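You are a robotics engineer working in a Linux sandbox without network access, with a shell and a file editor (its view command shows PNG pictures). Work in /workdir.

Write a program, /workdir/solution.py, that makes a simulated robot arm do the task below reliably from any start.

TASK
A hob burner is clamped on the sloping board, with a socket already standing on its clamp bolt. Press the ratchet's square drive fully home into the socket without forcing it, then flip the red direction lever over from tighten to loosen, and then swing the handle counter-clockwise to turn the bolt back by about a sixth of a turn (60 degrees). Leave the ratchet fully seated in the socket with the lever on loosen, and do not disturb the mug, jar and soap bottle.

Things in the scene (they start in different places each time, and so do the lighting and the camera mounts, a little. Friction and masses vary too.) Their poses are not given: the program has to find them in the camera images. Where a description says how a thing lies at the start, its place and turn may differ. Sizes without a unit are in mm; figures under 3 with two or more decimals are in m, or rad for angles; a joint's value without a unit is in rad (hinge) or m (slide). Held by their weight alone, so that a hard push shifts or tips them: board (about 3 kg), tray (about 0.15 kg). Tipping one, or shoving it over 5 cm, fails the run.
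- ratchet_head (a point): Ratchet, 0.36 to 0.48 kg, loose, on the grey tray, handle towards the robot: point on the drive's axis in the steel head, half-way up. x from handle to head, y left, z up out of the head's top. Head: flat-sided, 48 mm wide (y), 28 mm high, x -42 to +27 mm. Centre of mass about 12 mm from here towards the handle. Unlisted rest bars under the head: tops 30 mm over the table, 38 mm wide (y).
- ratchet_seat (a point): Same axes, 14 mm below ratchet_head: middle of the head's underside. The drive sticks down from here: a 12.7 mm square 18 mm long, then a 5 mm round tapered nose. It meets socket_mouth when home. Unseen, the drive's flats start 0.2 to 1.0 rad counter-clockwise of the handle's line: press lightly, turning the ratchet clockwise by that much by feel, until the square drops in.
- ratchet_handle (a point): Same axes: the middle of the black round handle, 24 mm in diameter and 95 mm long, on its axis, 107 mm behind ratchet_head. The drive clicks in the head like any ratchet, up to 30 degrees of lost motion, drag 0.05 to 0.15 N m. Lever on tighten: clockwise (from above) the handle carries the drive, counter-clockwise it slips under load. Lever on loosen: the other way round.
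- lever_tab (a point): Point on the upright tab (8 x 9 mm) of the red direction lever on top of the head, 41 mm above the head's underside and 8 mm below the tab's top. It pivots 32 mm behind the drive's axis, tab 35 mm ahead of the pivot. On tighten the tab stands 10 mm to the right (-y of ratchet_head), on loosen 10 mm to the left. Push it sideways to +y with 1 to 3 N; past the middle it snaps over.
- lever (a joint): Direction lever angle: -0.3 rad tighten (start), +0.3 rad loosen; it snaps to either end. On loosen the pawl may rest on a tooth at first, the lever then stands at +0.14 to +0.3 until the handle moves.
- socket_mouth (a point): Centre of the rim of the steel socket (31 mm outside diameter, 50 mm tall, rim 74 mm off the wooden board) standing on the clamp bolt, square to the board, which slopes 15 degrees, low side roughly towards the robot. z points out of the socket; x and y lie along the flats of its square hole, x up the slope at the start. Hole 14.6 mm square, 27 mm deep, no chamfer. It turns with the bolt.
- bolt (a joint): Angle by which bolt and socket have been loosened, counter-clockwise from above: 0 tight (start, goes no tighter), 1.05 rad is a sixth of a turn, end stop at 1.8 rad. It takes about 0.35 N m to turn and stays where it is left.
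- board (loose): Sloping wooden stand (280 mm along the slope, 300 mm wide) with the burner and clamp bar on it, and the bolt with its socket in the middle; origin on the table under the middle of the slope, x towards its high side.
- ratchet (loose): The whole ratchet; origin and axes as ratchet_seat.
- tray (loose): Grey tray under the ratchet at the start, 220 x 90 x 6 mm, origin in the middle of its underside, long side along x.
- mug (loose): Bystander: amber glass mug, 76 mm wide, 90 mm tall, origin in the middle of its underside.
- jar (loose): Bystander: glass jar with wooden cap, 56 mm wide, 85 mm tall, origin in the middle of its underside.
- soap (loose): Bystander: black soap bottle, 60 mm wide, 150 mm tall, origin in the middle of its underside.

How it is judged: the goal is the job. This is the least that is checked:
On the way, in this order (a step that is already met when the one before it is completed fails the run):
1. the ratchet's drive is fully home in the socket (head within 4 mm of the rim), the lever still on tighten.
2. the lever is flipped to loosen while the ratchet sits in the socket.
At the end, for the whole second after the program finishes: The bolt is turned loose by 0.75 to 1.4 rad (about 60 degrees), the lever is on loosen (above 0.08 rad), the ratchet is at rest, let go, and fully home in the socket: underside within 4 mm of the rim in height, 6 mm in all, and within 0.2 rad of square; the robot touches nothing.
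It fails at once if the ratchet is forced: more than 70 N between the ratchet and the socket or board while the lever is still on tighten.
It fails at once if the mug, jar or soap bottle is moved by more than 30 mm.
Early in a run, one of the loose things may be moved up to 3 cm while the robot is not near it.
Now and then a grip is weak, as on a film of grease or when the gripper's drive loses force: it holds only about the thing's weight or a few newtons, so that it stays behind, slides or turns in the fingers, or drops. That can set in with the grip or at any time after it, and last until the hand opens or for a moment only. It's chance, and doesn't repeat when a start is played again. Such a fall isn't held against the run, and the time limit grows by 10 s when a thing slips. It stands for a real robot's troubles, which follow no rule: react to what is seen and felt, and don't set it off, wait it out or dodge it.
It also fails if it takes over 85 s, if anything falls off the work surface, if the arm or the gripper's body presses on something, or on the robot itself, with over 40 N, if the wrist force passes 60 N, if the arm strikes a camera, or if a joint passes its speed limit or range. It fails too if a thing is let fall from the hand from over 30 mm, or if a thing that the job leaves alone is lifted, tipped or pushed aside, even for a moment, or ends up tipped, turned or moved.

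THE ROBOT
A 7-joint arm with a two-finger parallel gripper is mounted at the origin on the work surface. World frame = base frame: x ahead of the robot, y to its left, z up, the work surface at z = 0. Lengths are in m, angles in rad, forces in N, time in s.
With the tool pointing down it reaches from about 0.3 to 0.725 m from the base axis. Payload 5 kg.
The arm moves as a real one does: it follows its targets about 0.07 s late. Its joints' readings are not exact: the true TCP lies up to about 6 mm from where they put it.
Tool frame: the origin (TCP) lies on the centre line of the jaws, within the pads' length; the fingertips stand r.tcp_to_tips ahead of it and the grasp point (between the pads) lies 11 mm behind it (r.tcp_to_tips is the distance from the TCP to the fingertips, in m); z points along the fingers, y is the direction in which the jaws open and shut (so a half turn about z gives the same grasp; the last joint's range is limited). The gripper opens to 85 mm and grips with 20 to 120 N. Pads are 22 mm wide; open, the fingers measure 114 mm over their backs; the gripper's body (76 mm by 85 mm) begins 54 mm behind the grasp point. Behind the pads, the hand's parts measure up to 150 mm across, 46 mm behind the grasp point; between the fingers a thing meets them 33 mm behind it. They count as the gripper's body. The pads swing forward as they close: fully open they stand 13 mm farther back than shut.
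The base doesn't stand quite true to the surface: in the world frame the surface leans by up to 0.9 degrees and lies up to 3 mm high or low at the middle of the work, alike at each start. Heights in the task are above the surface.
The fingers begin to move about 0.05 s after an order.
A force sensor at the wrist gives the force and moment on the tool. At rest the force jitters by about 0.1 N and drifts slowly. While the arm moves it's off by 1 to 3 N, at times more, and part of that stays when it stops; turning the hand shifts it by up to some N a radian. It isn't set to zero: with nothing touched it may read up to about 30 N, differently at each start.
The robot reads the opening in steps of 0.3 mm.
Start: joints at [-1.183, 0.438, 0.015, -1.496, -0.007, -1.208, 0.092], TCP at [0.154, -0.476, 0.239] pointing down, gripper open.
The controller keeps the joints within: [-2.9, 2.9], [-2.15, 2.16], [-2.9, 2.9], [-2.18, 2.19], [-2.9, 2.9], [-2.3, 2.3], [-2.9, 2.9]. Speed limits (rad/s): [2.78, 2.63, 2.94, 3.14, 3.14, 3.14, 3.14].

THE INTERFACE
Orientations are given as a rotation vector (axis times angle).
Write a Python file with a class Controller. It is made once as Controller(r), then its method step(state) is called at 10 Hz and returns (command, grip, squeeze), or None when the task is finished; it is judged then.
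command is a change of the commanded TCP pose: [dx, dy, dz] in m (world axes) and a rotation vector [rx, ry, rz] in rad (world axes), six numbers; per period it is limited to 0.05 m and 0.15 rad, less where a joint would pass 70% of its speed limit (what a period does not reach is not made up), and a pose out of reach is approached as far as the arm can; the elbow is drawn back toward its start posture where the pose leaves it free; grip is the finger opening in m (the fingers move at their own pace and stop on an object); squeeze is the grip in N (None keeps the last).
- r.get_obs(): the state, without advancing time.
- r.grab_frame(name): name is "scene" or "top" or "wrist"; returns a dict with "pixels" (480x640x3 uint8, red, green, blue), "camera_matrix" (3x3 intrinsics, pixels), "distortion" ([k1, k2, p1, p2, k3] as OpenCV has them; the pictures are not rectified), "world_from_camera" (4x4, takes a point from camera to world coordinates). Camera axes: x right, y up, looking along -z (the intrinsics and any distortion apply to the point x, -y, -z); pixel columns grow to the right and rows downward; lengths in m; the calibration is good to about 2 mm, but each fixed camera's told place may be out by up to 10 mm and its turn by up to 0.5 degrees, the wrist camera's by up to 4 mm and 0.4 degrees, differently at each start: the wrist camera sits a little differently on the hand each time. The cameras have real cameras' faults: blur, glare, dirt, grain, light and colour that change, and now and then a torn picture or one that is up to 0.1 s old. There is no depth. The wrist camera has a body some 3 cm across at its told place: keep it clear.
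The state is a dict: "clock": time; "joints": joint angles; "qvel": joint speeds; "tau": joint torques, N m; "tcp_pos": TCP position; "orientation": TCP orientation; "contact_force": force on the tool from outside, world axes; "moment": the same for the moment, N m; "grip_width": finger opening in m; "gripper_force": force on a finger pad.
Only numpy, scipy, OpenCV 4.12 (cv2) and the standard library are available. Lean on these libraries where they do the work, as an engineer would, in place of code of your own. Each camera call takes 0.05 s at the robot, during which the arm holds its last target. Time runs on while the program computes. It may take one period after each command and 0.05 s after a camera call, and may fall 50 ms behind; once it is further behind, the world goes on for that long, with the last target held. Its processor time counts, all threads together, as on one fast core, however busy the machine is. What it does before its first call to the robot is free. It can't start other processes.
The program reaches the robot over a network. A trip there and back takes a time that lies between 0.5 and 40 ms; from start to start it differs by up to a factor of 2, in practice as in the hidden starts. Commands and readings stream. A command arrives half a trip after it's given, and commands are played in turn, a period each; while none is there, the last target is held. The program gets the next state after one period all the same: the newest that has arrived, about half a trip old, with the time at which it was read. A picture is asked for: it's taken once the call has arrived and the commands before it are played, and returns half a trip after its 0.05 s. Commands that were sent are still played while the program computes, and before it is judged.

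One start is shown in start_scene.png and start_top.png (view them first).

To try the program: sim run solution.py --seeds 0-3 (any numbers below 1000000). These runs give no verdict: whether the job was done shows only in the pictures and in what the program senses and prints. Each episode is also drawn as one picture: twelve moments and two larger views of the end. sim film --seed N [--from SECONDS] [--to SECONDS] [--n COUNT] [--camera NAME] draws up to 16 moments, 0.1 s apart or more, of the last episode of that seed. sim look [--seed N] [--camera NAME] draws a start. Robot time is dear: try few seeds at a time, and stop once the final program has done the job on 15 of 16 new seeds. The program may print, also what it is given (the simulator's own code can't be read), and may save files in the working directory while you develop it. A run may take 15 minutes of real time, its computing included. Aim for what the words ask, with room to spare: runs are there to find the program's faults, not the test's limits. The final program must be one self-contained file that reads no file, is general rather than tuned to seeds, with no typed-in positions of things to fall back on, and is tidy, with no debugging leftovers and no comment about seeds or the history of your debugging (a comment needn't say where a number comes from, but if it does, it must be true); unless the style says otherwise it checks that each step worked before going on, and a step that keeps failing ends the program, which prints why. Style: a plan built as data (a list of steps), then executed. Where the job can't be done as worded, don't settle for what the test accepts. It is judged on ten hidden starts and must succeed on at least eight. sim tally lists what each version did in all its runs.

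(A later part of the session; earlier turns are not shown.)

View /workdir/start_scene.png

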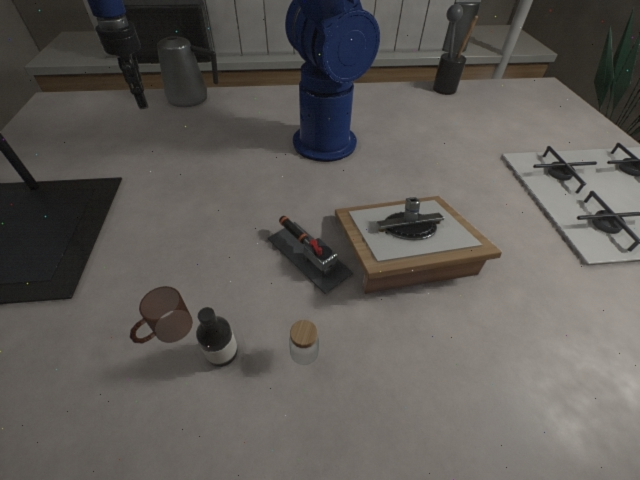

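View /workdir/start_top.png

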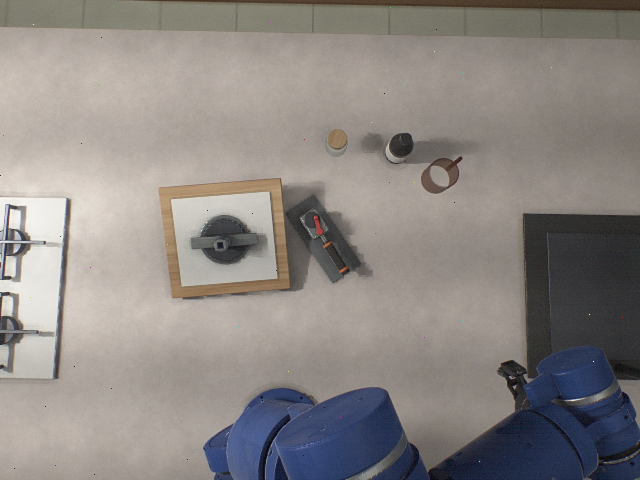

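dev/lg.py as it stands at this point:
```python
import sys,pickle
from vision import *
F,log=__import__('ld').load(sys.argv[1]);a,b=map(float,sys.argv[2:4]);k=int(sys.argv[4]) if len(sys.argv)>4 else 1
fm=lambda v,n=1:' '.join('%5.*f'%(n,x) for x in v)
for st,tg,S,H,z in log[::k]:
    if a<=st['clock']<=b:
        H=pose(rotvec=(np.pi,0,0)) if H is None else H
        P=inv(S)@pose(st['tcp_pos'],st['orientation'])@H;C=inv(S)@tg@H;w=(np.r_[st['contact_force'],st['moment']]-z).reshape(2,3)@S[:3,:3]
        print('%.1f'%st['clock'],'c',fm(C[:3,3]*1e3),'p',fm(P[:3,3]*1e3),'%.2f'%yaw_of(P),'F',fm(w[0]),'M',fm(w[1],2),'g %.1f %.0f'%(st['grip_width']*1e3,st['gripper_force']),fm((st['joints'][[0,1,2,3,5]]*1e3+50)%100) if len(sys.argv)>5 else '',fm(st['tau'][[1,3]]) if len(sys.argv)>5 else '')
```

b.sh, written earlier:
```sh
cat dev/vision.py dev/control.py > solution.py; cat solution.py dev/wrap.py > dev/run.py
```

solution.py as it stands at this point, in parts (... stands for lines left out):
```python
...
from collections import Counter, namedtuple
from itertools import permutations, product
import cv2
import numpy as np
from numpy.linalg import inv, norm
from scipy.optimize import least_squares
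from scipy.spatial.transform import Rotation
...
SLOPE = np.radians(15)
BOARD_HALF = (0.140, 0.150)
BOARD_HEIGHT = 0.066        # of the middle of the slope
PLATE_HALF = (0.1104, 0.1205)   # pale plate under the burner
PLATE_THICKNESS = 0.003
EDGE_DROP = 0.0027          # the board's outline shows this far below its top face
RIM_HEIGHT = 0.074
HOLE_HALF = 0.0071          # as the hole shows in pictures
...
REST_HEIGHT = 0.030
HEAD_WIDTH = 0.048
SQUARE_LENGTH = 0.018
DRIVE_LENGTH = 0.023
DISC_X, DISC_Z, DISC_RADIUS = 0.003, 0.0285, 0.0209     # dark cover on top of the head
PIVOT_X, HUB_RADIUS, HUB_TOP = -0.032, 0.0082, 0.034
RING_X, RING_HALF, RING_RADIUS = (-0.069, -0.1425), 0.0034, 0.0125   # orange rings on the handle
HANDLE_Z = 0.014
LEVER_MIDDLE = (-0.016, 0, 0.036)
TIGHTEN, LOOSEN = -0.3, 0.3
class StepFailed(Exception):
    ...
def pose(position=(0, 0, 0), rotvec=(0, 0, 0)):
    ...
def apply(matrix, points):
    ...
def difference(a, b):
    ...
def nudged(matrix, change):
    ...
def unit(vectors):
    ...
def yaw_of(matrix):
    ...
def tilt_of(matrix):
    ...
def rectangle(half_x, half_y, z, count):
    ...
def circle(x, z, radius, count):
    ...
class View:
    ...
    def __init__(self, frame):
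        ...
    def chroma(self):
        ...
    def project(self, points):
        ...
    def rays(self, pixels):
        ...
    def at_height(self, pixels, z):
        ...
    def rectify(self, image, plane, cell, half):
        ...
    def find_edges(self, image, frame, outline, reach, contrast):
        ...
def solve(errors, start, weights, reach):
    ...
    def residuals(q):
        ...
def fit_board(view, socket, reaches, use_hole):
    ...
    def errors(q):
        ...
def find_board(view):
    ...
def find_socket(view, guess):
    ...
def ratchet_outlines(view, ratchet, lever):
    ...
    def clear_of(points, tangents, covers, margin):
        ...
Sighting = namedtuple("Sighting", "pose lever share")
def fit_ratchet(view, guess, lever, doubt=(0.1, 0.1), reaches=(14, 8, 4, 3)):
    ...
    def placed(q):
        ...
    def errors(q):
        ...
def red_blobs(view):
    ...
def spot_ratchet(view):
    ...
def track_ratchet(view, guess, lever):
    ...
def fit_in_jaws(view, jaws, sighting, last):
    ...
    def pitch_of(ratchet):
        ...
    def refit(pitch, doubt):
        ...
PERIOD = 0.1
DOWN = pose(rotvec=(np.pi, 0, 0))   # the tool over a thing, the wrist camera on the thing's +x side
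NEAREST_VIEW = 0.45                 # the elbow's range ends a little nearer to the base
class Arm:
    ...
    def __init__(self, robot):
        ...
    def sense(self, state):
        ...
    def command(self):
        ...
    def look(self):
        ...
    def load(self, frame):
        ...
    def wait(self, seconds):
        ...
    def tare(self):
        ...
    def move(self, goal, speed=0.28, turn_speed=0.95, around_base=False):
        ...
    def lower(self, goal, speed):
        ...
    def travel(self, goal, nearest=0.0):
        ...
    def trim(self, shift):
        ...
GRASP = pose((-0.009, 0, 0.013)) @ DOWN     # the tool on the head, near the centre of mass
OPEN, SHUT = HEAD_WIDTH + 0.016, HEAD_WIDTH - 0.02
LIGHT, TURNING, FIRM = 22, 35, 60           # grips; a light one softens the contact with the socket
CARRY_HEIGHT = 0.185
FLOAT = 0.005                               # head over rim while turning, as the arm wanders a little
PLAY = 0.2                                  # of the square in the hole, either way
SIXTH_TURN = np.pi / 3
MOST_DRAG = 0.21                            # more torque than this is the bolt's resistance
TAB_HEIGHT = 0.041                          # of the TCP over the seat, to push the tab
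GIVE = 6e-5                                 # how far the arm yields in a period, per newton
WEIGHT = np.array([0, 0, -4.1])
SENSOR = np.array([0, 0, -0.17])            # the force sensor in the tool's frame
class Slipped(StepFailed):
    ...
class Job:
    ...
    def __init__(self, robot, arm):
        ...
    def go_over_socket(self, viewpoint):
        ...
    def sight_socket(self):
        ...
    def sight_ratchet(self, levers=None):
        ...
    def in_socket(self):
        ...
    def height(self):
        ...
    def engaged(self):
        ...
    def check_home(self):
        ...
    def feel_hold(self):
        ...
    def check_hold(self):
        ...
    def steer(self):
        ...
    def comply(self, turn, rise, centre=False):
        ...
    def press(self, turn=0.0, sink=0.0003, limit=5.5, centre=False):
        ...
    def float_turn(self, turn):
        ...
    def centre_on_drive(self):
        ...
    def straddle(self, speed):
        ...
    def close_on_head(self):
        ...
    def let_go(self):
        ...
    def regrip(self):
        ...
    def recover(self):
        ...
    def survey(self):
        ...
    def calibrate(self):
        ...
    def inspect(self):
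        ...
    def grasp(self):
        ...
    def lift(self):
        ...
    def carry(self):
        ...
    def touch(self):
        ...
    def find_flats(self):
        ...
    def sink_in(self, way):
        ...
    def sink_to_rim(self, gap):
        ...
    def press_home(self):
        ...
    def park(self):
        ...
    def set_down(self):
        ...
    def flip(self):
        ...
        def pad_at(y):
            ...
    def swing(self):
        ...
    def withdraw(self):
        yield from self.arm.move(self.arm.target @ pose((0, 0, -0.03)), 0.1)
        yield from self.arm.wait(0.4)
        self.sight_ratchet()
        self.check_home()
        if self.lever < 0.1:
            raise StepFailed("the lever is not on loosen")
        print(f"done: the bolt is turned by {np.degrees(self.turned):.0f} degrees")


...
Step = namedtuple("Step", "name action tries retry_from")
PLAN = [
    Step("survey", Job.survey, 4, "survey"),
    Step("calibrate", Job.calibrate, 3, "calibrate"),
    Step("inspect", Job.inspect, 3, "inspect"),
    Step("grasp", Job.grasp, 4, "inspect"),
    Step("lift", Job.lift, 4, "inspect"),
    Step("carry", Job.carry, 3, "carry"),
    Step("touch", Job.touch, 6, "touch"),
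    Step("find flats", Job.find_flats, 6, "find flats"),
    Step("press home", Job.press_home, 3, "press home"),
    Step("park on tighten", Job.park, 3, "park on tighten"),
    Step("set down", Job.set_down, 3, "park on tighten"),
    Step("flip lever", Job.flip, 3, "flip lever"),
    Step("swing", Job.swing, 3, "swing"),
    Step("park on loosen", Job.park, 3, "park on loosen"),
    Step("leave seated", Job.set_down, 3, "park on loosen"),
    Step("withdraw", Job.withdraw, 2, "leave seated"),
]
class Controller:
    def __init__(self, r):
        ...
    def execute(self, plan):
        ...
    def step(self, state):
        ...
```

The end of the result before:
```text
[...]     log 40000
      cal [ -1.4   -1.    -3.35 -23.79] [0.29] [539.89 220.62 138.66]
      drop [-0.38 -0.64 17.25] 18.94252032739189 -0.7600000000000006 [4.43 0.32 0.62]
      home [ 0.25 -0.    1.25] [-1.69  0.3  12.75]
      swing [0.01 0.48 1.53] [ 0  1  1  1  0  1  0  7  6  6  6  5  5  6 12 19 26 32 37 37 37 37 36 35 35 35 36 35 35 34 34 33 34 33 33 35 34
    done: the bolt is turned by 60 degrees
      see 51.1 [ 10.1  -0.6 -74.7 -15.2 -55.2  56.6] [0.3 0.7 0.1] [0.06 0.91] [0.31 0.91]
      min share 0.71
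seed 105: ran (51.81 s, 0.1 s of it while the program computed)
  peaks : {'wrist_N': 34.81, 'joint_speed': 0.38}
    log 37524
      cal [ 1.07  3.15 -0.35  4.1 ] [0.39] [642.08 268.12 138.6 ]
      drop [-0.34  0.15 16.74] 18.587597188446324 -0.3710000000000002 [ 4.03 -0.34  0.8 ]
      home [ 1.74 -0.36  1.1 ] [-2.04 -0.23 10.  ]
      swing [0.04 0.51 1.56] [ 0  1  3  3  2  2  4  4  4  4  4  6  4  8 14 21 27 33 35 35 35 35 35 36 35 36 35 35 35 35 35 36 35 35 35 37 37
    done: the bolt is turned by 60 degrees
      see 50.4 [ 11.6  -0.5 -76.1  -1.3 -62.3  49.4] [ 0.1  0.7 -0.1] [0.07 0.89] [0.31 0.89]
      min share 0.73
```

```bash
cd /workdir; cp dev/control.py dev/control_dbg.py; python3 - <<'E'
import re
s=open('dev/control.py').read()
s=''.join(l for l in s.splitlines(True) if "print('  " not in l)
a='''        print(f"done: the bolt is turned by {np.degrees(self.turned):.0f} degrees")'''
assert a in s
s=s.replace(a,'''        print(f"done: bolt turned by {np.degrees(self.turned):.0f} degrees, lever at {self.lever:.2f} rad, "
              f"head {1000 * self.height():.1f} mm over the rim, {tilt_of(self.in_socket()):.2f} rad off square")''')
open('dev/control.py','w').write(s)
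E
sh dev/b.sh; cp dev/run.py dev/x1.py; cp dev/run.py dev/x2.py
cat >> dev/x1.py <<'E'
_fh=Job.feel_hold;_n=[0]
def fh(s):
    if s.turned>.5 and not _n[0]: _n[0]=1;raise Slipped('injected')
    _fh(s)
Job.feel_hold=fh
def pull(s):
    yield from s.regrip()
    for _ in range(22): yield from s.comply(0,.0015)
    yield from s.go_over_socket(pose((-.06,0,.05)))
    v,_=s.arm.look();im=v.rectify(v.red,s.socket,.0001,200);c=abs(np.arange(-105,106));x,y=np.meshgrid(*[np.arange(-105,106)]*2);sc=[]
    for a in np.radians(np.arange(90)):
        t=(np.maximum(abs(x*np.cos(a)+y*np.sin(a)),abs(y*np.cos(a)-x*np.sin(a)))>72).astype(np.float32);sc.append(cv2.matchTemplate(im,t,cv2.TM_CCOEFF_NORMED).max())
    print('hole angle',np.argmax(sc),max(sc))
PLAN.append(Step('pull',pull,1,'pull'))
E
cat >> dev/x2.py <<'E'
_fh=Job.feel_hold;_n=[0]
def fh(s):
    if s.aim is not None and s.height()<.021 and not _n[0]: _n[0]=1;raise Slipped('injected')
    _fh(s)
Job.feel_hold=fh
E
sim run dev/x1.py --seeds 106; sim run dev/x2.py --seeds 107; sed -n '/^# -* arm/,$p' solution.py
```

```text
seed 106: ran (68.87 s, 0.78 s of it while the program computed)
  peaks (forces smoothed over 0.04 s; joint_speed as a share of its limit): {'wrist_N': 23.83, 'joint_speed': 0.39}
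  printed:
    log 37420
    41.1 s, swing: injected
    46.0 s, swing: the ratchet has slid in the fingers
    done: bolt turned by 61 degrees, lever at 0.30 rad, head -0.1 mm over the rim, 0.04 rad off square
    hole angle 50 0.94268644
seed 106 drawn, picture: /workdir/pics/film_28_106.png
1 run
seed 107: ran (73.74 s, 0.51 s of it while the program computed)
  peaks (forces smoothed over 0.04 s; joint_speed as a share of its limit): {'wrist_N': 33.66, 'joint_speed': 0.42}
  printed:
    log 36983
    24.5 s, touch: injected
    done: bolt turned by 60 degrees, lever at 0.32 rad, head -0.0 mm over the rim, 0.04 rad off square
seed 107 drawn, picture: /workdir/pics/film_29_107.png
1 run
# ---------------------------------------------------------------- arm

PERIOD = 0.1
DOWN = pose(rotvec=(np.pi, 0, 0))   # the tool over a thing, the wrist camera on the thing's +x side
NEAREST_VIEW = 0.45                 # the elbow's range ends a little nearer to the base


class Arm:
    """Motion and sensing. The generators set `target` and yield once per control period."""

    def __init__(self, robot):
        self.robot = robot
        self.drift = lambda tool: 0.0       # what the unloaded force sensor reads, by the tool's pose
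        self.sense(robot.get_obs())
        self.start = self.target = self.sent = self.tool
        self.opening, self.squeeze = 0.085, 20
        self.mount = inv(self.tool) @ robot.grab_frame("wrist")["world_from_camera"]
        self.mount_error = np.zeros(3)
        self.zero = self.wrench

    def sense(self, state):
        self.clock = state["clock"]
        self.width = state["grip_width"]
        self.tool = pose(state["tcp_pos"], state["orientation"])
        self.wrench = np.r_[state["contact_force"], state["moment"]] - self.drift(self.tool)

    def command(self):
        change = difference(self.target, self.sent)
        self.sent = self.target
        return change, self.opening, self.squeeze

    def look(self):
        """A wrist view and the tool's pose when it was taken."""
        frame = self.robot.grab_frame("wrist")
        tool = frame["world_from_camera"] @ inv(self.mount)
        camera = tool @ pose(-self.mount_error) @ self.mount
        return View({**frame, "world_from_camera": camera}), tool

    def load(self, frame):
        """Force and moment since the last tare, in a frame's axes."""
        return (self.wrench - self.zero).reshape(2, 3) @ frame[:3, :3]

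    def wait(self, seconds):
        for _ in range(round(seconds / PERIOD)):
            yield

    def tare(self):
        readings = []
        for _ in range(4):
            yield
            readings.append(self.wrench)
        self.zero = np.mean(readings, axis=0)

    def move(self, goal, speed=0.28, turn_speed=0.95, around_base=False):
        """Move with a smooth start and stop, straight or in an arc. The speeds are averages."""
        start = self.target
        change = difference(goal, start)
        periods = int(max(norm(change[:3]) / speed, norm(change[3:]) / turn_speed) / PERIOD) + 4
        for i in range(1, periods + 1):
            part = (1 - np.cos(np.pi * i / periods)) / 2
            self.target = nudged(start, change * part)
            if around_base:
                radius = (1 - part) * norm(start[:2, 3]) + part * norm(goal[:2, 3])
                self.target[:2, 3] = radius * unit(self.target[:2, 3])
            yield

    def lower(self, goal, speed):
        """Move to a goal unless something is in the way. Returns whether the way was clear."""
        before = self.wrench[:3]
        for _ in self.move(goal, speed):
            if norm(self.wrench[:3] - before) > 18:
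                self.target = self.tool @ pose((0, 0, -0.004))
                yield
                return False
            yield
        return True

    def travel(self, goal, nearest=0.0):
        """Go through free space, to no less than `nearest` from the base, and come to rest."""
        goal = goal.copy()
        goal[:2, 3] *= max(1, nearest / norm(goal[:2, 3]))
        yield from self.move(goal, around_base=True)
        yield from self.wait(0.5)
        error = difference(goal, self.tool)
        if norm(error[:3]) > 0.003:
            self.trim(0.85 * error[:3])
        if norm(error[3:]) > 0.02:
            self.sent = self.tool

    def trim(self, shift):
        """Shift the arm for good. Commands are increments, and long moves lose a little of them."""
        self.sent = pose(-shift) @ self.sent


# ---------------------------------------------------------------- the job

GRASP = pose((-0.009, 0, 0.013)) @ DOWN     # the tool on the head, near the centre of mass
OPEN, SHUT = HEAD_WIDTH + 0.016, HEAD_WIDTH - 0.02
LIGHT, TURNING, FIRM = 22, 35, 60           # grips; a light one softens the contact with the socket
CARRY_HEIGHT = 0.185
FLOAT = 0.005                               # head over rim while turning, as the arm wanders a little
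PLAY = 0.2                                  # of the square in the hole, either way
SIXTH_TURN = np.pi / 3
MOST_DRAG = 0.21                            # more torque than this is the bolt's resistance
TAB_HEIGHT = 0.041                          # of the TCP over the seat, to push the tab
GIVE = 6e-5                                 # how far the arm yields in a period, per newton
WEIGHT = np.array([0, 0, -4.1])
SENSOR = np.array([0, 0, -0.17])            # the force sensor in the tool's frame


class Slipped(StepFailed):
    """The ratchet is no longer held as it was gripped."""


class Job:
    """What is known of the scene, and the plan's actions. Each action checks its own outcome."""

    def __init__(self, robot, arm):
        self.robot, self.arm = robot, arm
        self.socket = None      # socket_mouth as at the start
        self.ratchet = None     # as last seen
        self.rest = None        # the ratchet on its tray
        self.held = None        # the ratchet in the tool's frame, while gripped
        self.aim = None         # x, y, z and yaw of the held ratchet, in the socket's frame
        self.lever = TIGHTEN
        self.turned = 0.0       # the bolt's angle
        self.lost_motion = 0.0  # how far the handle has swung without the bolt
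        self.touches = self.sweeps = 0

    # ---- seeing

    def go_over_socket(self, viewpoint):
        yield from self.arm.travel(self.socket @ viewpoint @ DOWN, NEAREST_VIEW)

    def sight_socket(self):
        """Measure the socket. Returns the tool's pose, or None if the socket is not seen."""
        for _ in range(2):
            view, tool = self.arm.look()
            socket = find_socket(view, self.socket)
            if socket is not None:
                self.socket = socket
                return tool
        return None

    def sight_ratchet(self, levers=None):
        """Measure the ratchet, in the hand or just under it, trying each given lever angle."""
        for _ in range(3):
            view, tool = self.arm.look()
            guess = self.ratchet if self.held is None else tool @ self.held
            sightings = [track_ratchet(view, guess, lever) for lever in levers or [self.lever]]
            sighting = max(filter(None, sightings), key=lambda s: s.share, default=None)
            if sighting:
                break
        else:
            raise (StepFailed if self.held is None else Slipped)("the wrist camera has lost the ratchet")
        if self.held is not None:
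            sighting = fit_in_jaws(view, tool @ DOWN, sighting, guess)
            self.held = inv(tool) @ sighting.pose
        self.ratchet, self.lever = sighting.pose, sighting.lever

    def in_socket(self):
        """The ratchet's pose in the socket's frame."""
        return inv(self.socket) @ (self.ratchet if self.held is None else self.arm.tool @ self.held)

    def height(self):
        return self.in_socket()[2, 3]

    def engaged(self):
        place = self.in_socket()[:3, 3]
        return norm(place[:2]) < 0.02 and abs(place[2]) < SQUARE_LENGTH - 0.004

    def check_home(self):
        place = self.in_socket()
        if abs(place[2, 3]) > 0.0035 or norm(place[:3, 3]) > 0.0055 or tilt_of(place) > 0.195:
            raise StepFailed("the ratchet is not home in the socket")

    def feel_hold(self):
        if not HEAD_WIDTH - 0.005 < self.arm.width < HEAD_WIDTH + 0.002:
            raise Slipped("the fingers are no longer flat on the head")

    def check_hold(self):
        """Allow for a small slip and grip harder, unless the ratchet can safely be gripped anew."""
        self.feel_hold()
        before = self.held
        self.sight_ratchet()
        change = difference(self.held, before)
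        moved = norm(change[:3]) > 0.003 or norm(change[3:]) > 0.08
        slip = GRASP @ self.held
        if (moved and self.engaged() and self.height() < SQUARE_LENGTH / 2
                or abs(slip[0, 3]) > 0.012 or abs(slip[2, 3]) > 0.007 or tilt_of(slip) > 0.25):
            raise Slipped("the ratchet has slid in the fingers")
        if moved:
            self.arm.squeeze = FIRM

    # ---- feeling

    def steer(self):
        """The tool's pose that puts the held ratchet at the aim."""
        return self.socket @ pose(self.aim[:3], (0, 0, self.aim[3])) @ inv(self.held)

    def comply(self, turn, rise, centre=False):
        """One period of turning about the socket and rising along it.

        The arm gives way to sideways forces, or with `centre` keeps to the aim if these are small.
        Returns the force along the socket and the torque with which it resists turning left.
        """
        sideways = self.arm.load(self.socket)[0, :2]
        free = 4.0 if centre else 2.5
        self.aim[:2] += np.clip(GIVE * (sideways - np.clip(sideways, -free, free)), -5e-4, 5e-4)
        if centre:
            error = self.aim[:2] - self.in_socket()[:2, 3]
            self.arm.trim(self.socket[:3, :2] @ (0.1 * error * (abs(sideways) < free)))
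        if np.sign(rise) * (self.aim[2] - self.height()) < 0.009:
            self.aim[2] += rise
        self.aim[3] += turn
        self.arm.target = self.steer()
        yield
        self.feel_hold()
        force, moment = self.arm.load(self.socket)
        sensor = apply(inv(self.socket) @ self.arm.tool, SENSOR)
        return force[2], -(moment + np.cross(sensor, force))[2]

    def press(self, turn=0.0, sink=0.0003, limit=5.5, centre=False):
        """One period of comply(), sinking until the force along the socket reaches the limit."""
        force = self.arm.load(self.socket)[0, 2]
        if force < limit:
            rise = -sink * min(1, 1.3 * (1 - force / limit))
        else:
            rise = min(GIVE * (force - limit), 0.002)
        return (yield from self.comply(turn, rise, centre))

    def float_turn(self, turn):
        """One period of comply(), with the drive in the socket and the head just clear of the rim."""
        force = self.arm.load(self.socket)[0, 2]
        rise = np.clip(0.25 * (FLOAT - self.height()), -0.0004, 0.0008)
        if abs(force) > 4:
            rise = GIVE * force + rise * (rise * force > 0)
        _, torque = yield from self.comply(turn, rise)
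        return torque

    def centre_on_drive(self):
        """Take the socket's axis to be where the drive, which is in it, now is."""
        shift = self.in_socket()[:2, 3]
        self.aim[:2] -= shift
        self.socket = self.socket @ pose(np.r_[shift, 0])

    def straddle(self, speed):
        """Lower the open fingers on either side of the head."""
        arm = self.arm
        above = arm.target
        if not (yield from arm.lower(self.ratchet @ GRASP, speed)):
            yield from arm.move(above, speed)
            raise StepFailed("the fingers have met something beside the head")
        yield from arm.wait(0.2)

    def close_on_head(self):
        arm = self.arm
        arm.opening, arm.squeeze = SHUT, LIGHT
        yield from arm.wait(0.2)
        self.held = inv(arm.tool) @ self.ratchet
        arm.target = arm.target @ pose((0, 0, -0.002))      # the pads swing forward as they close
        yield from arm.wait(0.3)
        if abs(arm.width - HEAD_WIDTH) > 0.004:
            yield from self.let_go()
            raise StepFailed("the fingers have no grip on the head")

    def let_go(self):
        """Open the fingers and raise them to the level of the lever's tab."""
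        arm = self.arm
        self.ratchet, self.held = arm.tool @ self.held, None
        for opening in np.linspace(HEAD_WIDTH + 0.002, OPEN, 4):
            arm.opening = opening
            yield
        yield from arm.move(arm.target @ pose((0, 0, -0.033)), 0.08)
        yield from arm.wait(0.3)

    def regrip(self):
        """Take the ratchet in the socket by its head, if it is not held, and stand it square."""
        if self.held is not None:
            return
        arm = self.arm
        self.sight_ratchet()
        if not self.engaged():
            raise StepFailed("the ratchet has left the socket")
        yield from self.straddle(0.06)
        yield from arm.tare()
        yield from self.close_on_head()
        arm.zero = arm.zero + np.r_[WEIGHT, np.cross(-arm.tool[:3, :3] @ SENSOR, WEIGHT)]
        self.sight_ratchet()
        self.aim = np.array([0, 0, max(FLOAT, self.height()), yaw_of(self.in_socket())])
        arm.squeeze = TURNING
        yield from arm.move(self.steer(), 0.03, 0.3)
        self.check_hold()

    def recover(self):
        """Deal with a slip. Returns the step to go on from, or None to repeat the failed one."""
        arm = self.arm
        if self.engaged():
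            yield from self.let_go()
            return None
        ratchet = arm.tool @ self.held
        raised = pose((0, 0, max(0, CARRY_HEIGHT - ratchet[2, 3]))) @ arm.target
        if arm.width > SHUT + 0.003:        # still between the fingers: put it back on its rests
            if norm(difference(ratchet, self.rest)[:2]) > 0.03:
                yield from arm.move(raised, 0.1)
                yield from arm.travel(pose((0, 0, CARRY_HEIGHT - REST_HEIGHT)) @ self.rest @ inv(self.held))
                yield from arm.move(pose((0, 0, 0.04)) @ self.rest @ inv(self.held), 0.15)
            yield from arm.lower(pose((0, 0, 0.002)) @ self.rest @ inv(self.held), 0.04)
            yield from self.let_go()
            self.ratchet = self.rest
        else:                               # dropped: clear the fixed cameras' view and seek it
            self.held, self.ratchet, arm.opening = None, None, OPEN
            yield from arm.move(raised)
            yield from arm.travel(arm.start)
            return "survey"
        return "inspect"

    # ---- the steps

    def survey(self):
        for camera in ("top", "scene"):
            if self.socket is None or self.ratchet is None:
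                view = View(self.robot.grab_frame(camera))
                self.socket = find_board(view) if self.socket is None else self.socket
                self.ratchet = spot_ratchet(view) if self.ratchet is None else self.ratchet
        yield
        if self.socket is None or self.ratchet is None:
            raise StepFailed("the fixed cameras do not show both board and ratchet")

    def calibrate(self):
        """Turn the empty hand over the socket, through the job's range.

        The socket seems to move by the error in the wrist camera's place, and the force sensor
        shows how its zero depends on the turn.
        """
        arm = self.arm
        to_socket = inv(self.socket)
        yaws, wrenches, axes, places = [], [], [], []
        for leg, yaw in enumerate((-0.9, 0.4, 1.7, 0.4, -0.9)):
            for _ in self.go_over_socket(pose(rotvec=(0, 0, yaw)) @ pose((-0.035, 0, 0.06))):
                yield
                if leg in (1, 2):
                    yaws.append(yaw_of(to_socket @ arm.tool))
                    wrenches.append(arm.wrench)
            tool = self.sight_socket()
            if tool is None:
                raise StepFailed("the wrist camera does not show the socket")
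            axes.append(np.c_[(to_socket @ tool)[:2, :2], np.eye(2)])
            places.append((to_socket @ self.socket)[:2, 3])
            if leg >= 2:    # the last three views agree unless the board has moved meanwhile
                fit, misfit, *_ = np.linalg.lstsq(np.vstack(axes[-3:]), np.ravel(places[-3:]))
                if np.sqrt(misfit.sum()) < 0.002 and norm(fit[:2]) < 0.007:
                    break
        else:
            raise StepFailed("the views of the socket disagree")
        arm.mount_error[:2] = fit[:2]
        self.socket = pose(-tool[:3, :2] @ fit[:2]) @ self.socket
        forces, moments = np.hsplit(np.array(wrenches), 2)
        curves = np.polyfit(yaws, forces, 2), np.polyfit(yaws, moments, 5)
        arm.drift = lambda tool: np.ravel([
            np.polyval(curve, np.clip(yaw_of(to_socket @ tool), yaws[0], yaws[-1])) for curve in curves])

    def inspect(self):
        arm = self.arm
        yield from arm.travel(self.ratchet @ pose((-0.06, 0, 0.15)) @ DOWN)
        view, _ = arm.look()
        guess = spot_ratchet(view)
        sighting = track_ratchet(view, self.ratchet if guess is None else guess, self.lever)
        if sighting is None or tilt_of(sighting.pose) > 0.4:
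            raise StepFailed("the wrist camera does not show the ratchet lying upright")
        self.ratchet = self.rest = sighting.pose

    def grasp(self):
        arm = self.arm
        arm.opening = OPEN
        yield from arm.travel(self.ratchet @ pose((0, 0, 0.045)) @ GRASP)
        self.sight_ratchet()
        yield from self.straddle(0.08)
        yield from self.close_on_head()

    def lift(self):
        arm = self.arm
        yield from arm.move(pose((0, 0, 0.013)) @ arm.target, 0.05)
        self.check_hold()
        yield from arm.move(pose((0, 0, CARRY_HEIGHT - self.ratchet[2, 3])) @ arm.target, 0.2)
        self.check_hold()

    def carry(self):
        for viewpoint in [(-0.05, -0.02, 0.05), (-0.03, -0.07, 0.08), (-0.03, 0.07, 0.08)]:
            yield from self.go_over_socket(pose(viewpoint))
            self.check_hold()
            if self.sight_socket() is not None:
                return
        raise StepFailed("the wrist camera does not show the socket")

    def touch(self):
        """Lower the nose into the hole, already turning, until the square stands on the rim."""
        if self.engaged():
            return
        offset = 0.004 * np.array([(0, 0), (1, 0), (-1, 0), (0, 1), (0, -1)][self.touches % 5])
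        self.aim = np.r_[offset, DRIVE_LENGTH + 0.004, 0.32]
        yield from self.arm.move(self.steer(), 0.07)
        yield from self.arm.wait(0.2)
        yield from self.arm.tare()
        self.check_hold()
        pressed = 0
        for _ in range(70):
            height = self.height()
            if height < SQUARE_LENGTH - 0.003 or pressed and height < SQUARE_LENGTH + 0.0028:
                return
            if pressed > 10:
                break
            force, _ = yield from self.press(-0.015 if self.aim[3] > -0.05 else -0.003,
                                             0.0007 if height > SQUARE_LENGTH + 0.004 else 0.0003,
                                             centre=not pressed)
            pressed += force > 2.5
        self.touches += 1
        yield from self.arm.move(self.arm.target @ pose((0, 0, -0.008)))
        raise StepFailed("the drive's nose has not found the hole")

    def find_flats(self):
        """Turn until the square drops in. Each further sweep is made a little off the last."""
        if self.engaged():
            return
        way = -1 if self.aim[3] > -0.6 else 1
        heights, force = [], 0
        for _ in range(120):
            force, torque = yield from self.press(way * (0.026 if force > 2 else 0.014), centre=True)
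            if force > 2.5:
                heights.append(self.height())
            rim = np.median(heights) if len(heights) > 4 else SQUARE_LENGTH - 0.001
            if self.height() < min(rim - 0.0016, SQUARE_LENGTH):
                yield from self.sink_in(way)
                return
            if way * (self.aim[3] + 0.6) > 0.8 or abs(torque) > 0.3:
                break
        self.aim[:2] += 0.0011 * np.array([(1, 1), (0, -2), (-2, 0), (0, 2), (1, -1)][self.sweeps % 5])
        self.aim[2] += 0.003
        self.sweeps += 1
        self.arm.target = self.steer()
        yield from self.arm.wait(0.3)
        self.check_hold()
        raise StepFailed("the square has not dropped into the socket")

    def sink_in(self, way):
        """Follow the square in, turning on into the middle of its play, and see that it is in."""
        torque, yaw = 0, self.aim[3]
        for _ in range(30):
            turning = abs(self.aim[3] - yaw) < 0.1 and abs(torque) < 0.15
            _, torque = yield from self.press(way * 0.01 * turning, 0.0008, limit=9.0)
            if self.height() < SQUARE_LENGTH - 0.006:
                break
        self.check_hold()
        if self.height() > SQUARE_LENGTH - 0.004:
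            raise StepFailed("the square has not entered the socket")

    def sink_to_rim(self, gap):
        """Slide the drive in until the head is felt on the rim or is within `gap` of it."""
        yield from self.regrip()
        for _ in range(60):
            sink = np.interp(self.height(), (0.002, 0.006, 0.008), (0.0003, 0.0005, 0.001))
            force, _ = yield from self.press(0, sink, limit=16.0)
            if force > 7 and self.height() < 0.0025 or self.height() < gap:
                return
        self.check_hold()
        raise StepFailed("the head does not reach the rim")

    def press_home(self):
        """Press the head on the rim, which also tells the rim's height exactly."""
        yield from self.sink_to_rim(-0.003)
        self.check_hold()
        self.check_home()
        self.aim[2] -= self.height()
        self.socket = self.socket @ pose((0, 0, self.height()))

    def park(self):
        """Click the handle round until it lies along the drive's flats, where it will sag least."""
        yield from self.regrip()
        if self.height() < 0.0015:
            self.aim[2] += FLOAT
            for _ in range(3):
                yield from self.comply(0, 0)
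        way = 1 if self.lever < 0 else -1
        goal, speed = self.turned + way * PLAY, 0.0
        while (left := way * (goal - self.aim[3])) > 0.01:
            speed = min(speed + 0.005, 0.055, max(left / 4, 0.012))
            yield from self.float_turn(way * speed)
        self.check_hold()
        self.centre_on_drive()

    def set_down(self):
        yield from self.sink_to_rim(0.0009)
        yield from self.let_go()
        self.sight_ratchet()
        self.check_home()

    def flip(self):
        """Push the tab over with the inside of the right-hand finger."""
        arm = self.arm
        yaw = yaw_of(self.in_socket())
        middle = self.socket @ pose(rotvec=(0, 0, yaw))
        middle[:3, 3] = apply(self.ratchet, (0.003, 0, TAB_HEIGHT))

        def pad_at(y):
            return middle @ pose((0, y + OPEN / 2, 0)) @ DOWN

        yield from arm.move(pad_at(-0.019), 0.05)
        yield from arm.tare()
        arm.trim(0.7 * difference(arm.target, arm.tool)[:3])
        for y in np.arange(-0.017, 0.0055, 0.0015):
            arm.target = pad_at(y)
            yield
            if arm.load(middle)[0][1] < -5:
                break
        yield
        yield from arm.move(pad_at(-OPEN / 2), 0.07)
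        yield from arm.wait(0.2)
        self.sight_ratchet((TIGHTEN, 0.22))
        if self.lever < 0.1:
            raise StepFailed("the lever has not snapped over")

    def swing(self):
        """Turn counter-clockwise, counting from where the torque shows the lost motion is taken up."""
        yield from self.regrip()
        turned, lost = self.turned, self.lost_motion
        yaws, torques, speed = [yaw_of(self.in_socket())], [], 0.0
        while self.turned < SIXTH_TURN:
            if self.lost_motion > 1.5 or len(yaws) > 100:
                raise StepFailed("the handle does not carry the bolt")
            speed = min(speed + 0.005, 0.04, max((SIXTH_TURN - self.turned) / 5, 0.012))
            torques.append((yield from self.float_turn(speed)))
            yaws.append(yaw_of(self.in_socket()))
            excess = np.array(torques) - max(MOST_DRAG, 0.65 * np.median(torques[-10:]))
            taken_up = np.argmin(np.r_[0, np.cumsum(excess)])
            self.turned = turned + yaws[-1] - yaws[taken_up]
            self.lost_motion = lost + yaws[taken_up] - yaws[0]

    def withdraw(self):
        yield from self.arm.move(self.arm.target @ pose((0, 0, -0.03)), 0.1)
        yield from self.arm.wait(0.4)
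        self.sight_ratchet()
        self.check_home()
        if self.lever < 0.1:
            raise StepFailed("the lever is not on loosen")
        print(f"done: bolt turned by {np.degrees(self.turned):.0f} degrees, lever at {self.lever:.2f} rad, "
              f"head {1000 * self.height():.1f} mm over the rim, {tilt_of(self.in_socket()):.2f} rad off square")


# ---------------------------------------------------------------- the plan

# A step that fails is taken up again from `retry_from`, until it has failed `tries` times.
Step = namedtuple("Step", "name action tries retry_from")

PLAN = [
    Step("survey", Job.survey, 4, "survey"),
    Step("calibrate", Job.calibrate, 3, "calibrate"),
    Step("inspect", Job.inspect, 3, "inspect"),
    Step("grasp", Job.grasp, 4, "inspect"),
    Step("lift", Job.lift, 4, "inspect"),
    Step("carry", Job.carry, 3, "carry"),
    Step("touch", Job.touch, 6, "touch"),
    Step("find flats", Job.find_flats, 6, "find flats"),
    Step("press home", Job.press_home, 3, "press home"),
    Step("park on tighten", Job.park, 3, "park on tighten"),
    Step("set down", Job.set_down, 3, "park on tighten"),
    Step("flip lever", Job.flip, 3, "flip lever"),
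    Step("swing", Job.swing, 3, "swing"),
    Step("park on loosen", Job.park, 3, "park on loosen"),
    Step("leave seated", Job.set_down, 3, "park on loosen"),
    Step("withdraw", Job.withdraw, 2, "leave seated"),
]


class Controller:
    def __init__(self, r):
        cv2.setNumThreads(1)
        self.arm = Arm(r)
        self.job = Job(r, self.arm)
        self.execution = self.execute(PLAN)

    def execute(self, plan):
        names = [step.name for step in plan]
        failures = Counter()
        index = 0
        while index < len(plan):
            step = plan[index]
            try:
                yield from step.action(self.job)
                index += 1
            except StepFailed as failure:
                print(f"{self.arm.clock:.1f} s, {step.name}: {failure}")
                failures[step.name] += 1
                if failures[step.name] >= step.tries:
                    print(f"giving up: '{step.name}' has failed {step.tries} times")
                    return
                resume = (yield from self.job.recover()) if isinstance(failure, Slipped) else None
                index = names.index(resume or step.retry_from)

    def step(self, state):
        self.arm.sense(state)
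        for _ in self.execution:
            return self.arm.command()
        return None
```

```bash
cd /workdir; python3 dev/lg.py 37420 38 57 2 | cut -c1-5,25-120; sed -i 's/_n=\[0\]/_n=[1]/' dev/x1.py; sim run dev/x1.py --seeds 108
```

```text
38.2  p   1.3  -2.3   6.0 0.02 F   0.6  -4.5   0.6 M -1.12 -0.24 -0.06 g 47.1 43  
38.4  p   1.2  -1.8   5.7 0.03 F   0.5  -6.2   0.5 M -1.45 -0.26 -0.10 g 47.1 43  
38.6  p   1.5  -0.7   4.6 0.07 F   0.8  -5.3   0.7 M -1.25 -0.23 -0.09 g 47.1 43  
38.8  p  -0.4  -1.3   1.9 0.13 F   6.5   0.9   0.8 M -0.03 -1.69 -0.05 g 47.1 43  
39.0  p  -0.6  -1.2   2.3 0.21 F   4.2  -2.1  -1.3 M -0.54 -0.99 -0.06 g 47.1 43  
39.2  p  -0.2  -1.2   3.5 0.29 F   1.2  -4.0  -2.5 M -0.83 -0.36 -0.09 g 47.1 43  
39.4  p  -0.1  -1.2   4.3 0.37 F   0.9  -3.1  -2.8 M -0.75 -0.32 -0.08 g 47.1 43  
39.6  p   0.0  -1.1   4.7 0.45 F   1.2  -3.1  -2.2 M -0.66 -0.37 -0.13 g 47.1 43  
39.8  p   0.0  -1.1   4.8 0.53 F   0.9  -2.8  -2.6 M -0.53 -0.51 -0.26 g 47.1 43  
40.0  p   0.1  -1.0   4.9 0.61 F   1.7  -2.0  -4.5 M -0.49 -0.55 -0.38 g 47.1 43  
40.2  p   0.2  -0.9   4.8 0.69 F   0.7  -1.9   0.1 M -0.40 -0.35 -0.37 g 47.1 43  
40.4  p   0.2  -0.8   4.9 0.77 F   0.1  -2.0  -1.0 M -0.45 -0.29 -0.37 g 47.1 43  
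40.6  p   0.3  -0.7   4.8 0.85 F  -0.4  -1.9  -1.4 M -0.53 -0.06 -0.35 g 47.1 43  
40.8  p   0.3  -0.6   4.9 0.93 F   0.8  -2.0  -4.2 M -0.42 -0.29 -0.36 g 47.1 43  
41.0  p   0.4  -0.5   4.8 1.01 F  -1.1  -0.8   1.0 M -0.31 -0.11 -0.35 g 47.1 43  
41.2  p  -6.0  -9.8  16.6 1.07 F   0.9   0.9   1.2 M  0.16 -0.32 -0.23 g 49.6 4  
41.4  p  -6.3 -10.3  17.1 1.08 F  -0.1   1.7   2.1 M  0.33 -0.22 -0.04 g 58.7 1  
41.6  p  -7.7 -12.9  18.0 1.07 F   1.6   1.1   3.4 M  0.25 -0.41 -0.03 g 64.0 0  
41.8  p  -8.1 -12.3  23.5 1.07 F   0.4   0.2   3.1 M  0.03 -0.35  0.00 g 64.0 0  
42.0  p  -6.4 -11.8  37.3 1.07 F   0.1   0.3   3.9 M -0.00 -0.38  0.00 g 64.0 0  
42.2  p  -5.9 -11.5  48.9 1.07 F   1.5  -0.3   4.3 M  0.00 -0.38  0.01 g 64.0 0  
42.4  p  -6.0 -11.6  52.5 1.07 F   0.8  -0.3   3.8 M -0.00 -0.38  0.00 g 64.0 0  
42.6  p  -5.5 -11.6  53.5 1.07 F   0.7  -0.5   3.8 M -0.00 -0.38 -0.00 g 64.0 0  
43.2  p  -6.0 -10.8  51.3 1.05 F   0.2  -1.5   3.6 M  0.00 -0.36  0.01 g 64.0 0  
43.5  p  -5.7 -10.9  43.5 0.97 F   1.3  -1.0   4.2 M -0.03 -0.36  0.01 g 64.0 0  
43.6  p  -7.2 -10.0  31.8 0.85 F  -0.3  -1.3   5.3 M -0.04 -0.34  0.02 g 64.0 0  
43.9  p  -9.1  -9.7  20.3 0.73 F   0.1  -0.7   4.0 M -0.05 -0.30  0.02 g 64.0 0  
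44.0  p -10.5  -9.2  13.3 0.66 F   1.3   0.0   3.9 M -0.05 -0.29  0.02 g 64.0 0  
44.2  p -10.7  -8.4  12.2 0.66 F   1.1  -0.2   3.7 M -0.04 -0.29  0.02 g 64.0 0  
44.5  p -10.7  -8.1  12.2 0.65 F   0.9  -0.2   3.7 M -0.05 -0.30  0.02 g 64.0 0  
44.6  p -10.8  -8.1  12.2 0.65 F  -0.1   0.2  -0.1 M  0.00 -0.00 -0.00 g 64.0 0  
44.9  p  -1.3  -2.1   1.8 0.65 F   2.7  -2.5   4.3 M  0.01 -0.60 -0.05 g 47.7 24  
45.0  p  -1.5  -1.7   2.0 0.66 F  -0.1  -0.4  -1.4 M -0.06  0.03 -0.00 g 47.7 24  
45.3  p  -1.1  -2.9   1.4 0.65 F   3.5   0.3   3.7 M  0.02 -0.65 -0.04 g 47.7 16  
45.5  p  -2.7  -5.1   5.1 0.65 F  -1.5   2.2   2.0 M  0.57  0.27  0.11 g 47.7 14  
45.7  p  -1.5  -1.9   6.8 0.65 F   0.7  -0.8   3.7 M -0.06 -0.22 -0.02 g 47.7 14  
45.9  p  -0.8  -1.0   6.4 0.65 F   1.1  -1.7   3.6 M -0.27 -0.41 -0.03 g 47.7 16  
46.2  p  -9.2  -5.8  17.8 0.65 F   0.8  -0.0   3.9 M  0.10 -0.33 -0.02 g 49.9 0  
46.4  p  -9.1  -5.5  17.5 0.65 F   0.7   0.1   4.3 M  0.09 -0.33 -0.02 g 58.7 0  
46.6  p  -9.1  -5.8  17.2 0.65 F   0.9  -0.4   4.1 M  0.10 -0.35 -0.02 g 64.0 0  
46.8  p -12.3  -7.4  17.8 0.66 F   0.1   0.1   2.5 M  0.10 -0.33 -0.02 g 64.0 0  
47.0  p -10.4  -8.3  32.3 0.65 F   0.2  -0.5   4.5 M  0.10 -0.35 -0.01 g 64.0 0  
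47.2  p  -7.8  -8.1  46.8 0.65 F   0.6   0.4   3.8 M  0.09 -0.34 -0.02 g 64.0 0  
47.4  p  -8.9  -6.3  50.0 0.65 F   0.9  -0.2   3.8 M  0.09 -0.32 -0.02 g 64.0 0  
47.6  p  -9.0  -5.6  49.9 0.65 F   0.8   0.1   4.2 M  0.09 -0.33 -0.02 g 64.0 0  
47.8  p  -8.3  -4.7  49.3 0.65 F   1.5  -0.4   5.3 M  0.08 -0.35 -0.02 g 64.0 0  
48.0  p -11.5  -0.8  39.4 0.66 F   1.7  -0.0   4.0 M  0.09 -0.31 -0.01 g 64.0 0  
48.2  p -11.1  -2.1  29.6 0.66 F   0.8   0.8   4.0 M  0.07 -0.29 -0.01 g 64.0 0  
48.4  p -10.1  -2.1  22.6 0.66 F   1.2  -0.4   4.0 M  0.06 -0.27 -0.02 g 64.0 0  
48.6  p -10.0  -3.6  16.5 0.66 F   0.4   0.2   4.1 M  0.06 -0.25 -0.02 g 64.0 0  
48.8  p -10.4  -7.2  12.6 0.65 F   1.1   0.4   3.8 M  0.05 -0.25 -0.03 g 64.0 0  
49.0  p -10.5  -8.2  12.1 0.65 F   1.1  -0.2   4.0 M  0.06 -0.25 -0.01 g 64.0 0  
49.2  p -11.1  -8.2  11.8 0.65 F  -0.1   0.2  -0.1 M  0.00 -0.00  0.00 g 64.0 0  
49.4  p  -1.1  -1.5   1.4 0.65 F  -1.5  -0.4   6.3 M  0.13  0.13  0.04 g 47.4 28  
49.6  p  -1.3  -1.5   1.6 0.65 F   2.8   0.8  -1.8 M  0.14 -0.52 -0.02 g 47.4 27  
49.9  p  -1.3  -1.9   1.6 0.65 F   2.9   1.7  -0.5 M  0.27 -0.55  0.00 g 47.1 41  
50.1  p  -0.6  -3.5   5.7 0.65 F  -2.2   3.4  -1.6 M  0.65  0.42  0.14 g 47.1 41  
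50.3  p   0.5  -2.2   7.6 0.65 F  -1.0  -0.9  -0.0 M -0.14  0.24 -0.00 g 47.1 41  
50.5  p   0.9  -1.3   6.9 0.65 F  -1.6  -0.5  -0.4 M -0.11  0.16 -0.01 g 47.1 41  
50.8  p   0.4  -1.1   5.4 0.65 F   2.5  -5.0   0.6 M -0.95 -0.68 -0.06 g 47.1 41  
51.0  p   1.1  -0.6   4.8 0.67 F   1.9  -7.6   1.6 M -1.61 -0.49 -0.13 g 47.1 41  
51.2  p   1.1  -0.4   3.5 0.71 F   1.1  -3.3   0.9 M -0.71 -0.44 -0.08 g 47.1 41  
51.4  p  -0.5  -1.1   1.6 0.77 F   6.5  -1.7  -0.3 M -0.44 -1.50 -0.15 g 47.1 41  
51.6  p  -0.0  -1.0   3.1 0.84 F   4.8  -3.0  -1.2 M -0.64 -1.05 -0.11 g 47.1 41  
51.8  p   0.2  -1.0   4.2 0.92 F   3.9  -2.9  -4.7 M -0.68 -1.01 -0.22 g 47.1 40  
52.0  p   0.2  -1.0   4.2 1.00 F   2.5  -2.6   0.7 M -0.54 -0.74 -0.34 g 47.1 41  
52.2  p   0.2  -0.9   4.3 1.08 F   4.6  -2.9  -6.8 M -0.47 -0.98 -0.43 g 47.1 40  
52.4  p   0.1  -0.8   4.2 1.16 F   1.3  -2.1   2.0 M -0.35 -0.34 -0.38 g 47.1 41  
52.6  p   0.1  -0.8   4.3 1.24 F   1.6  -1.8  -3.1 M -0.34 -0.57 -0.40 g 47.1 40  
52.8  p  -0.1  -0.6   4.4 1.32 F   1.9  -1.3  -5.7 M -0.31 -0.58 -0.40 g 47.1 40  
53.0  p  -0.0  -0.7   4.2 1.39 F  -0.7  -0.9   1.7 M -0.09 -0.14 -0.37 g 47.1 41  
53.2  p  -1.2  -1.1   4.9 1.44 F  -2.3   0.9 -12.1 M  0.04  0.25 -0.31 g 47.1 39  
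53.4  p  -1.5  -1.0   5.0 1.46 F   0.9  -0.3 -11.6 M -0.12 -0.27 -0.38 g 47.1 39  
53.6  p  -1.7  -1.0   5.1 1.49 F   2.2  -1.2 -10.2 M -0.19 -0.58 -0.40 g 47.1 39  
53.8  p  -0.8  -2.7   4.6 1.51 F  -5.6   5.1   4.2 M  1.15  1.02 -0.25 g 47.1 41  
54.0  p   0.6  -3.8   4.3 1.49 F  -0.7   3.6  -1.4 M  0.77  0.07 -0.20 g 47.1 41  
54.2  p   0.5  -3.6   4.4 1.45 F   1.3  -1.7   4.0 M -0.27 -0.26 -0.21 g 47.1 41  
54.4  p   0.5  -3.4   3.7 1.39 F   1.6  -5.4   4.8 M -1.04 -0.62 -0.18 g 47.1 41  
54.6  p   0.3  -3.2   4.5 1.32 F   1.6  -5.3  -1.8 M -0.98 -0.57 -0.10 g 47.1 40  
54.8  p   0.2  -3.0   5.0 1.22 F   1.5  -3.2   0.1 M -0.43 -0.46 -0.04 g 47.1 41  
55.0  p  -0.1  -2.7   5.0 1.11 F   2.0  -0.7  -0.6 M -0.12 -0.32 -0.03 g 47.1 41  
55.2  p  -0.0  -3.0   5.0 1.01 F   1.3  -1.8  -0.9 M -0.33 -0.48 -0.03 g 47.1 41  
55.4  p   0.1  -3.2   5.0 0.94 F   2.5  -5.2  -0.1 M -0.99 -0.77 -0.04 g 47.1 41  
55.6  p   0.0  -3.5   5.0 0.91 F   2.7  -4.5  -0.2 M -0.90 -0.77 -0.03 g 47.1 41  
55.8  p   0.0  -3.6   5.0 0.88 F   3.7  -4.5  -0.8 M -0.81 -0.87 -0.03 g 47.1 41  
56.0  p   0.2   0.1   5.0 0.86 F  -0.1  -5.6   1.1 M -1.07 -0.16 -0.00 g 47.1 41  
56.2  p   0.3   0.2   4.8 0.86 F  -3.1  -6.5   1.3 M -1.33  0.41  0.01 g 47.1 41  
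56.4  p   0.9   0.6   4.7 0.86 F  -5.5  -3.9  -0.4 M -0.74  0.96  0.06 g 47.1 41  
56.6  p   1.7   1.1   4.7 0.85 F  -5.8  -2.7  -2.2 M -0.56  1.05  0.06 g 47.1 41  
56.8  p   1.6   1.1   3.9 0.86 F  -3.9  -3.8   1.0 M -0.73  0.60  0.04 g 47.1 41  
seed 108: ran (57.23 s, 0.41 s of it while the program computed)
  peaks (forces smoothed over 0.04 s; joint_speed as a share of its limit): {'wrist_N': 34.65, 'joint_speed': 0.4}
  printed:
    log 39745
    done: bolt turned by 60 degrees, lever at 0.30 rad, head -0.1 mm over the rim, 0.04 rad off square
    hole angle 53 0.92628145
seed 108 drawn, picture: /workdir/pics/film_30_108.png
1 run
```

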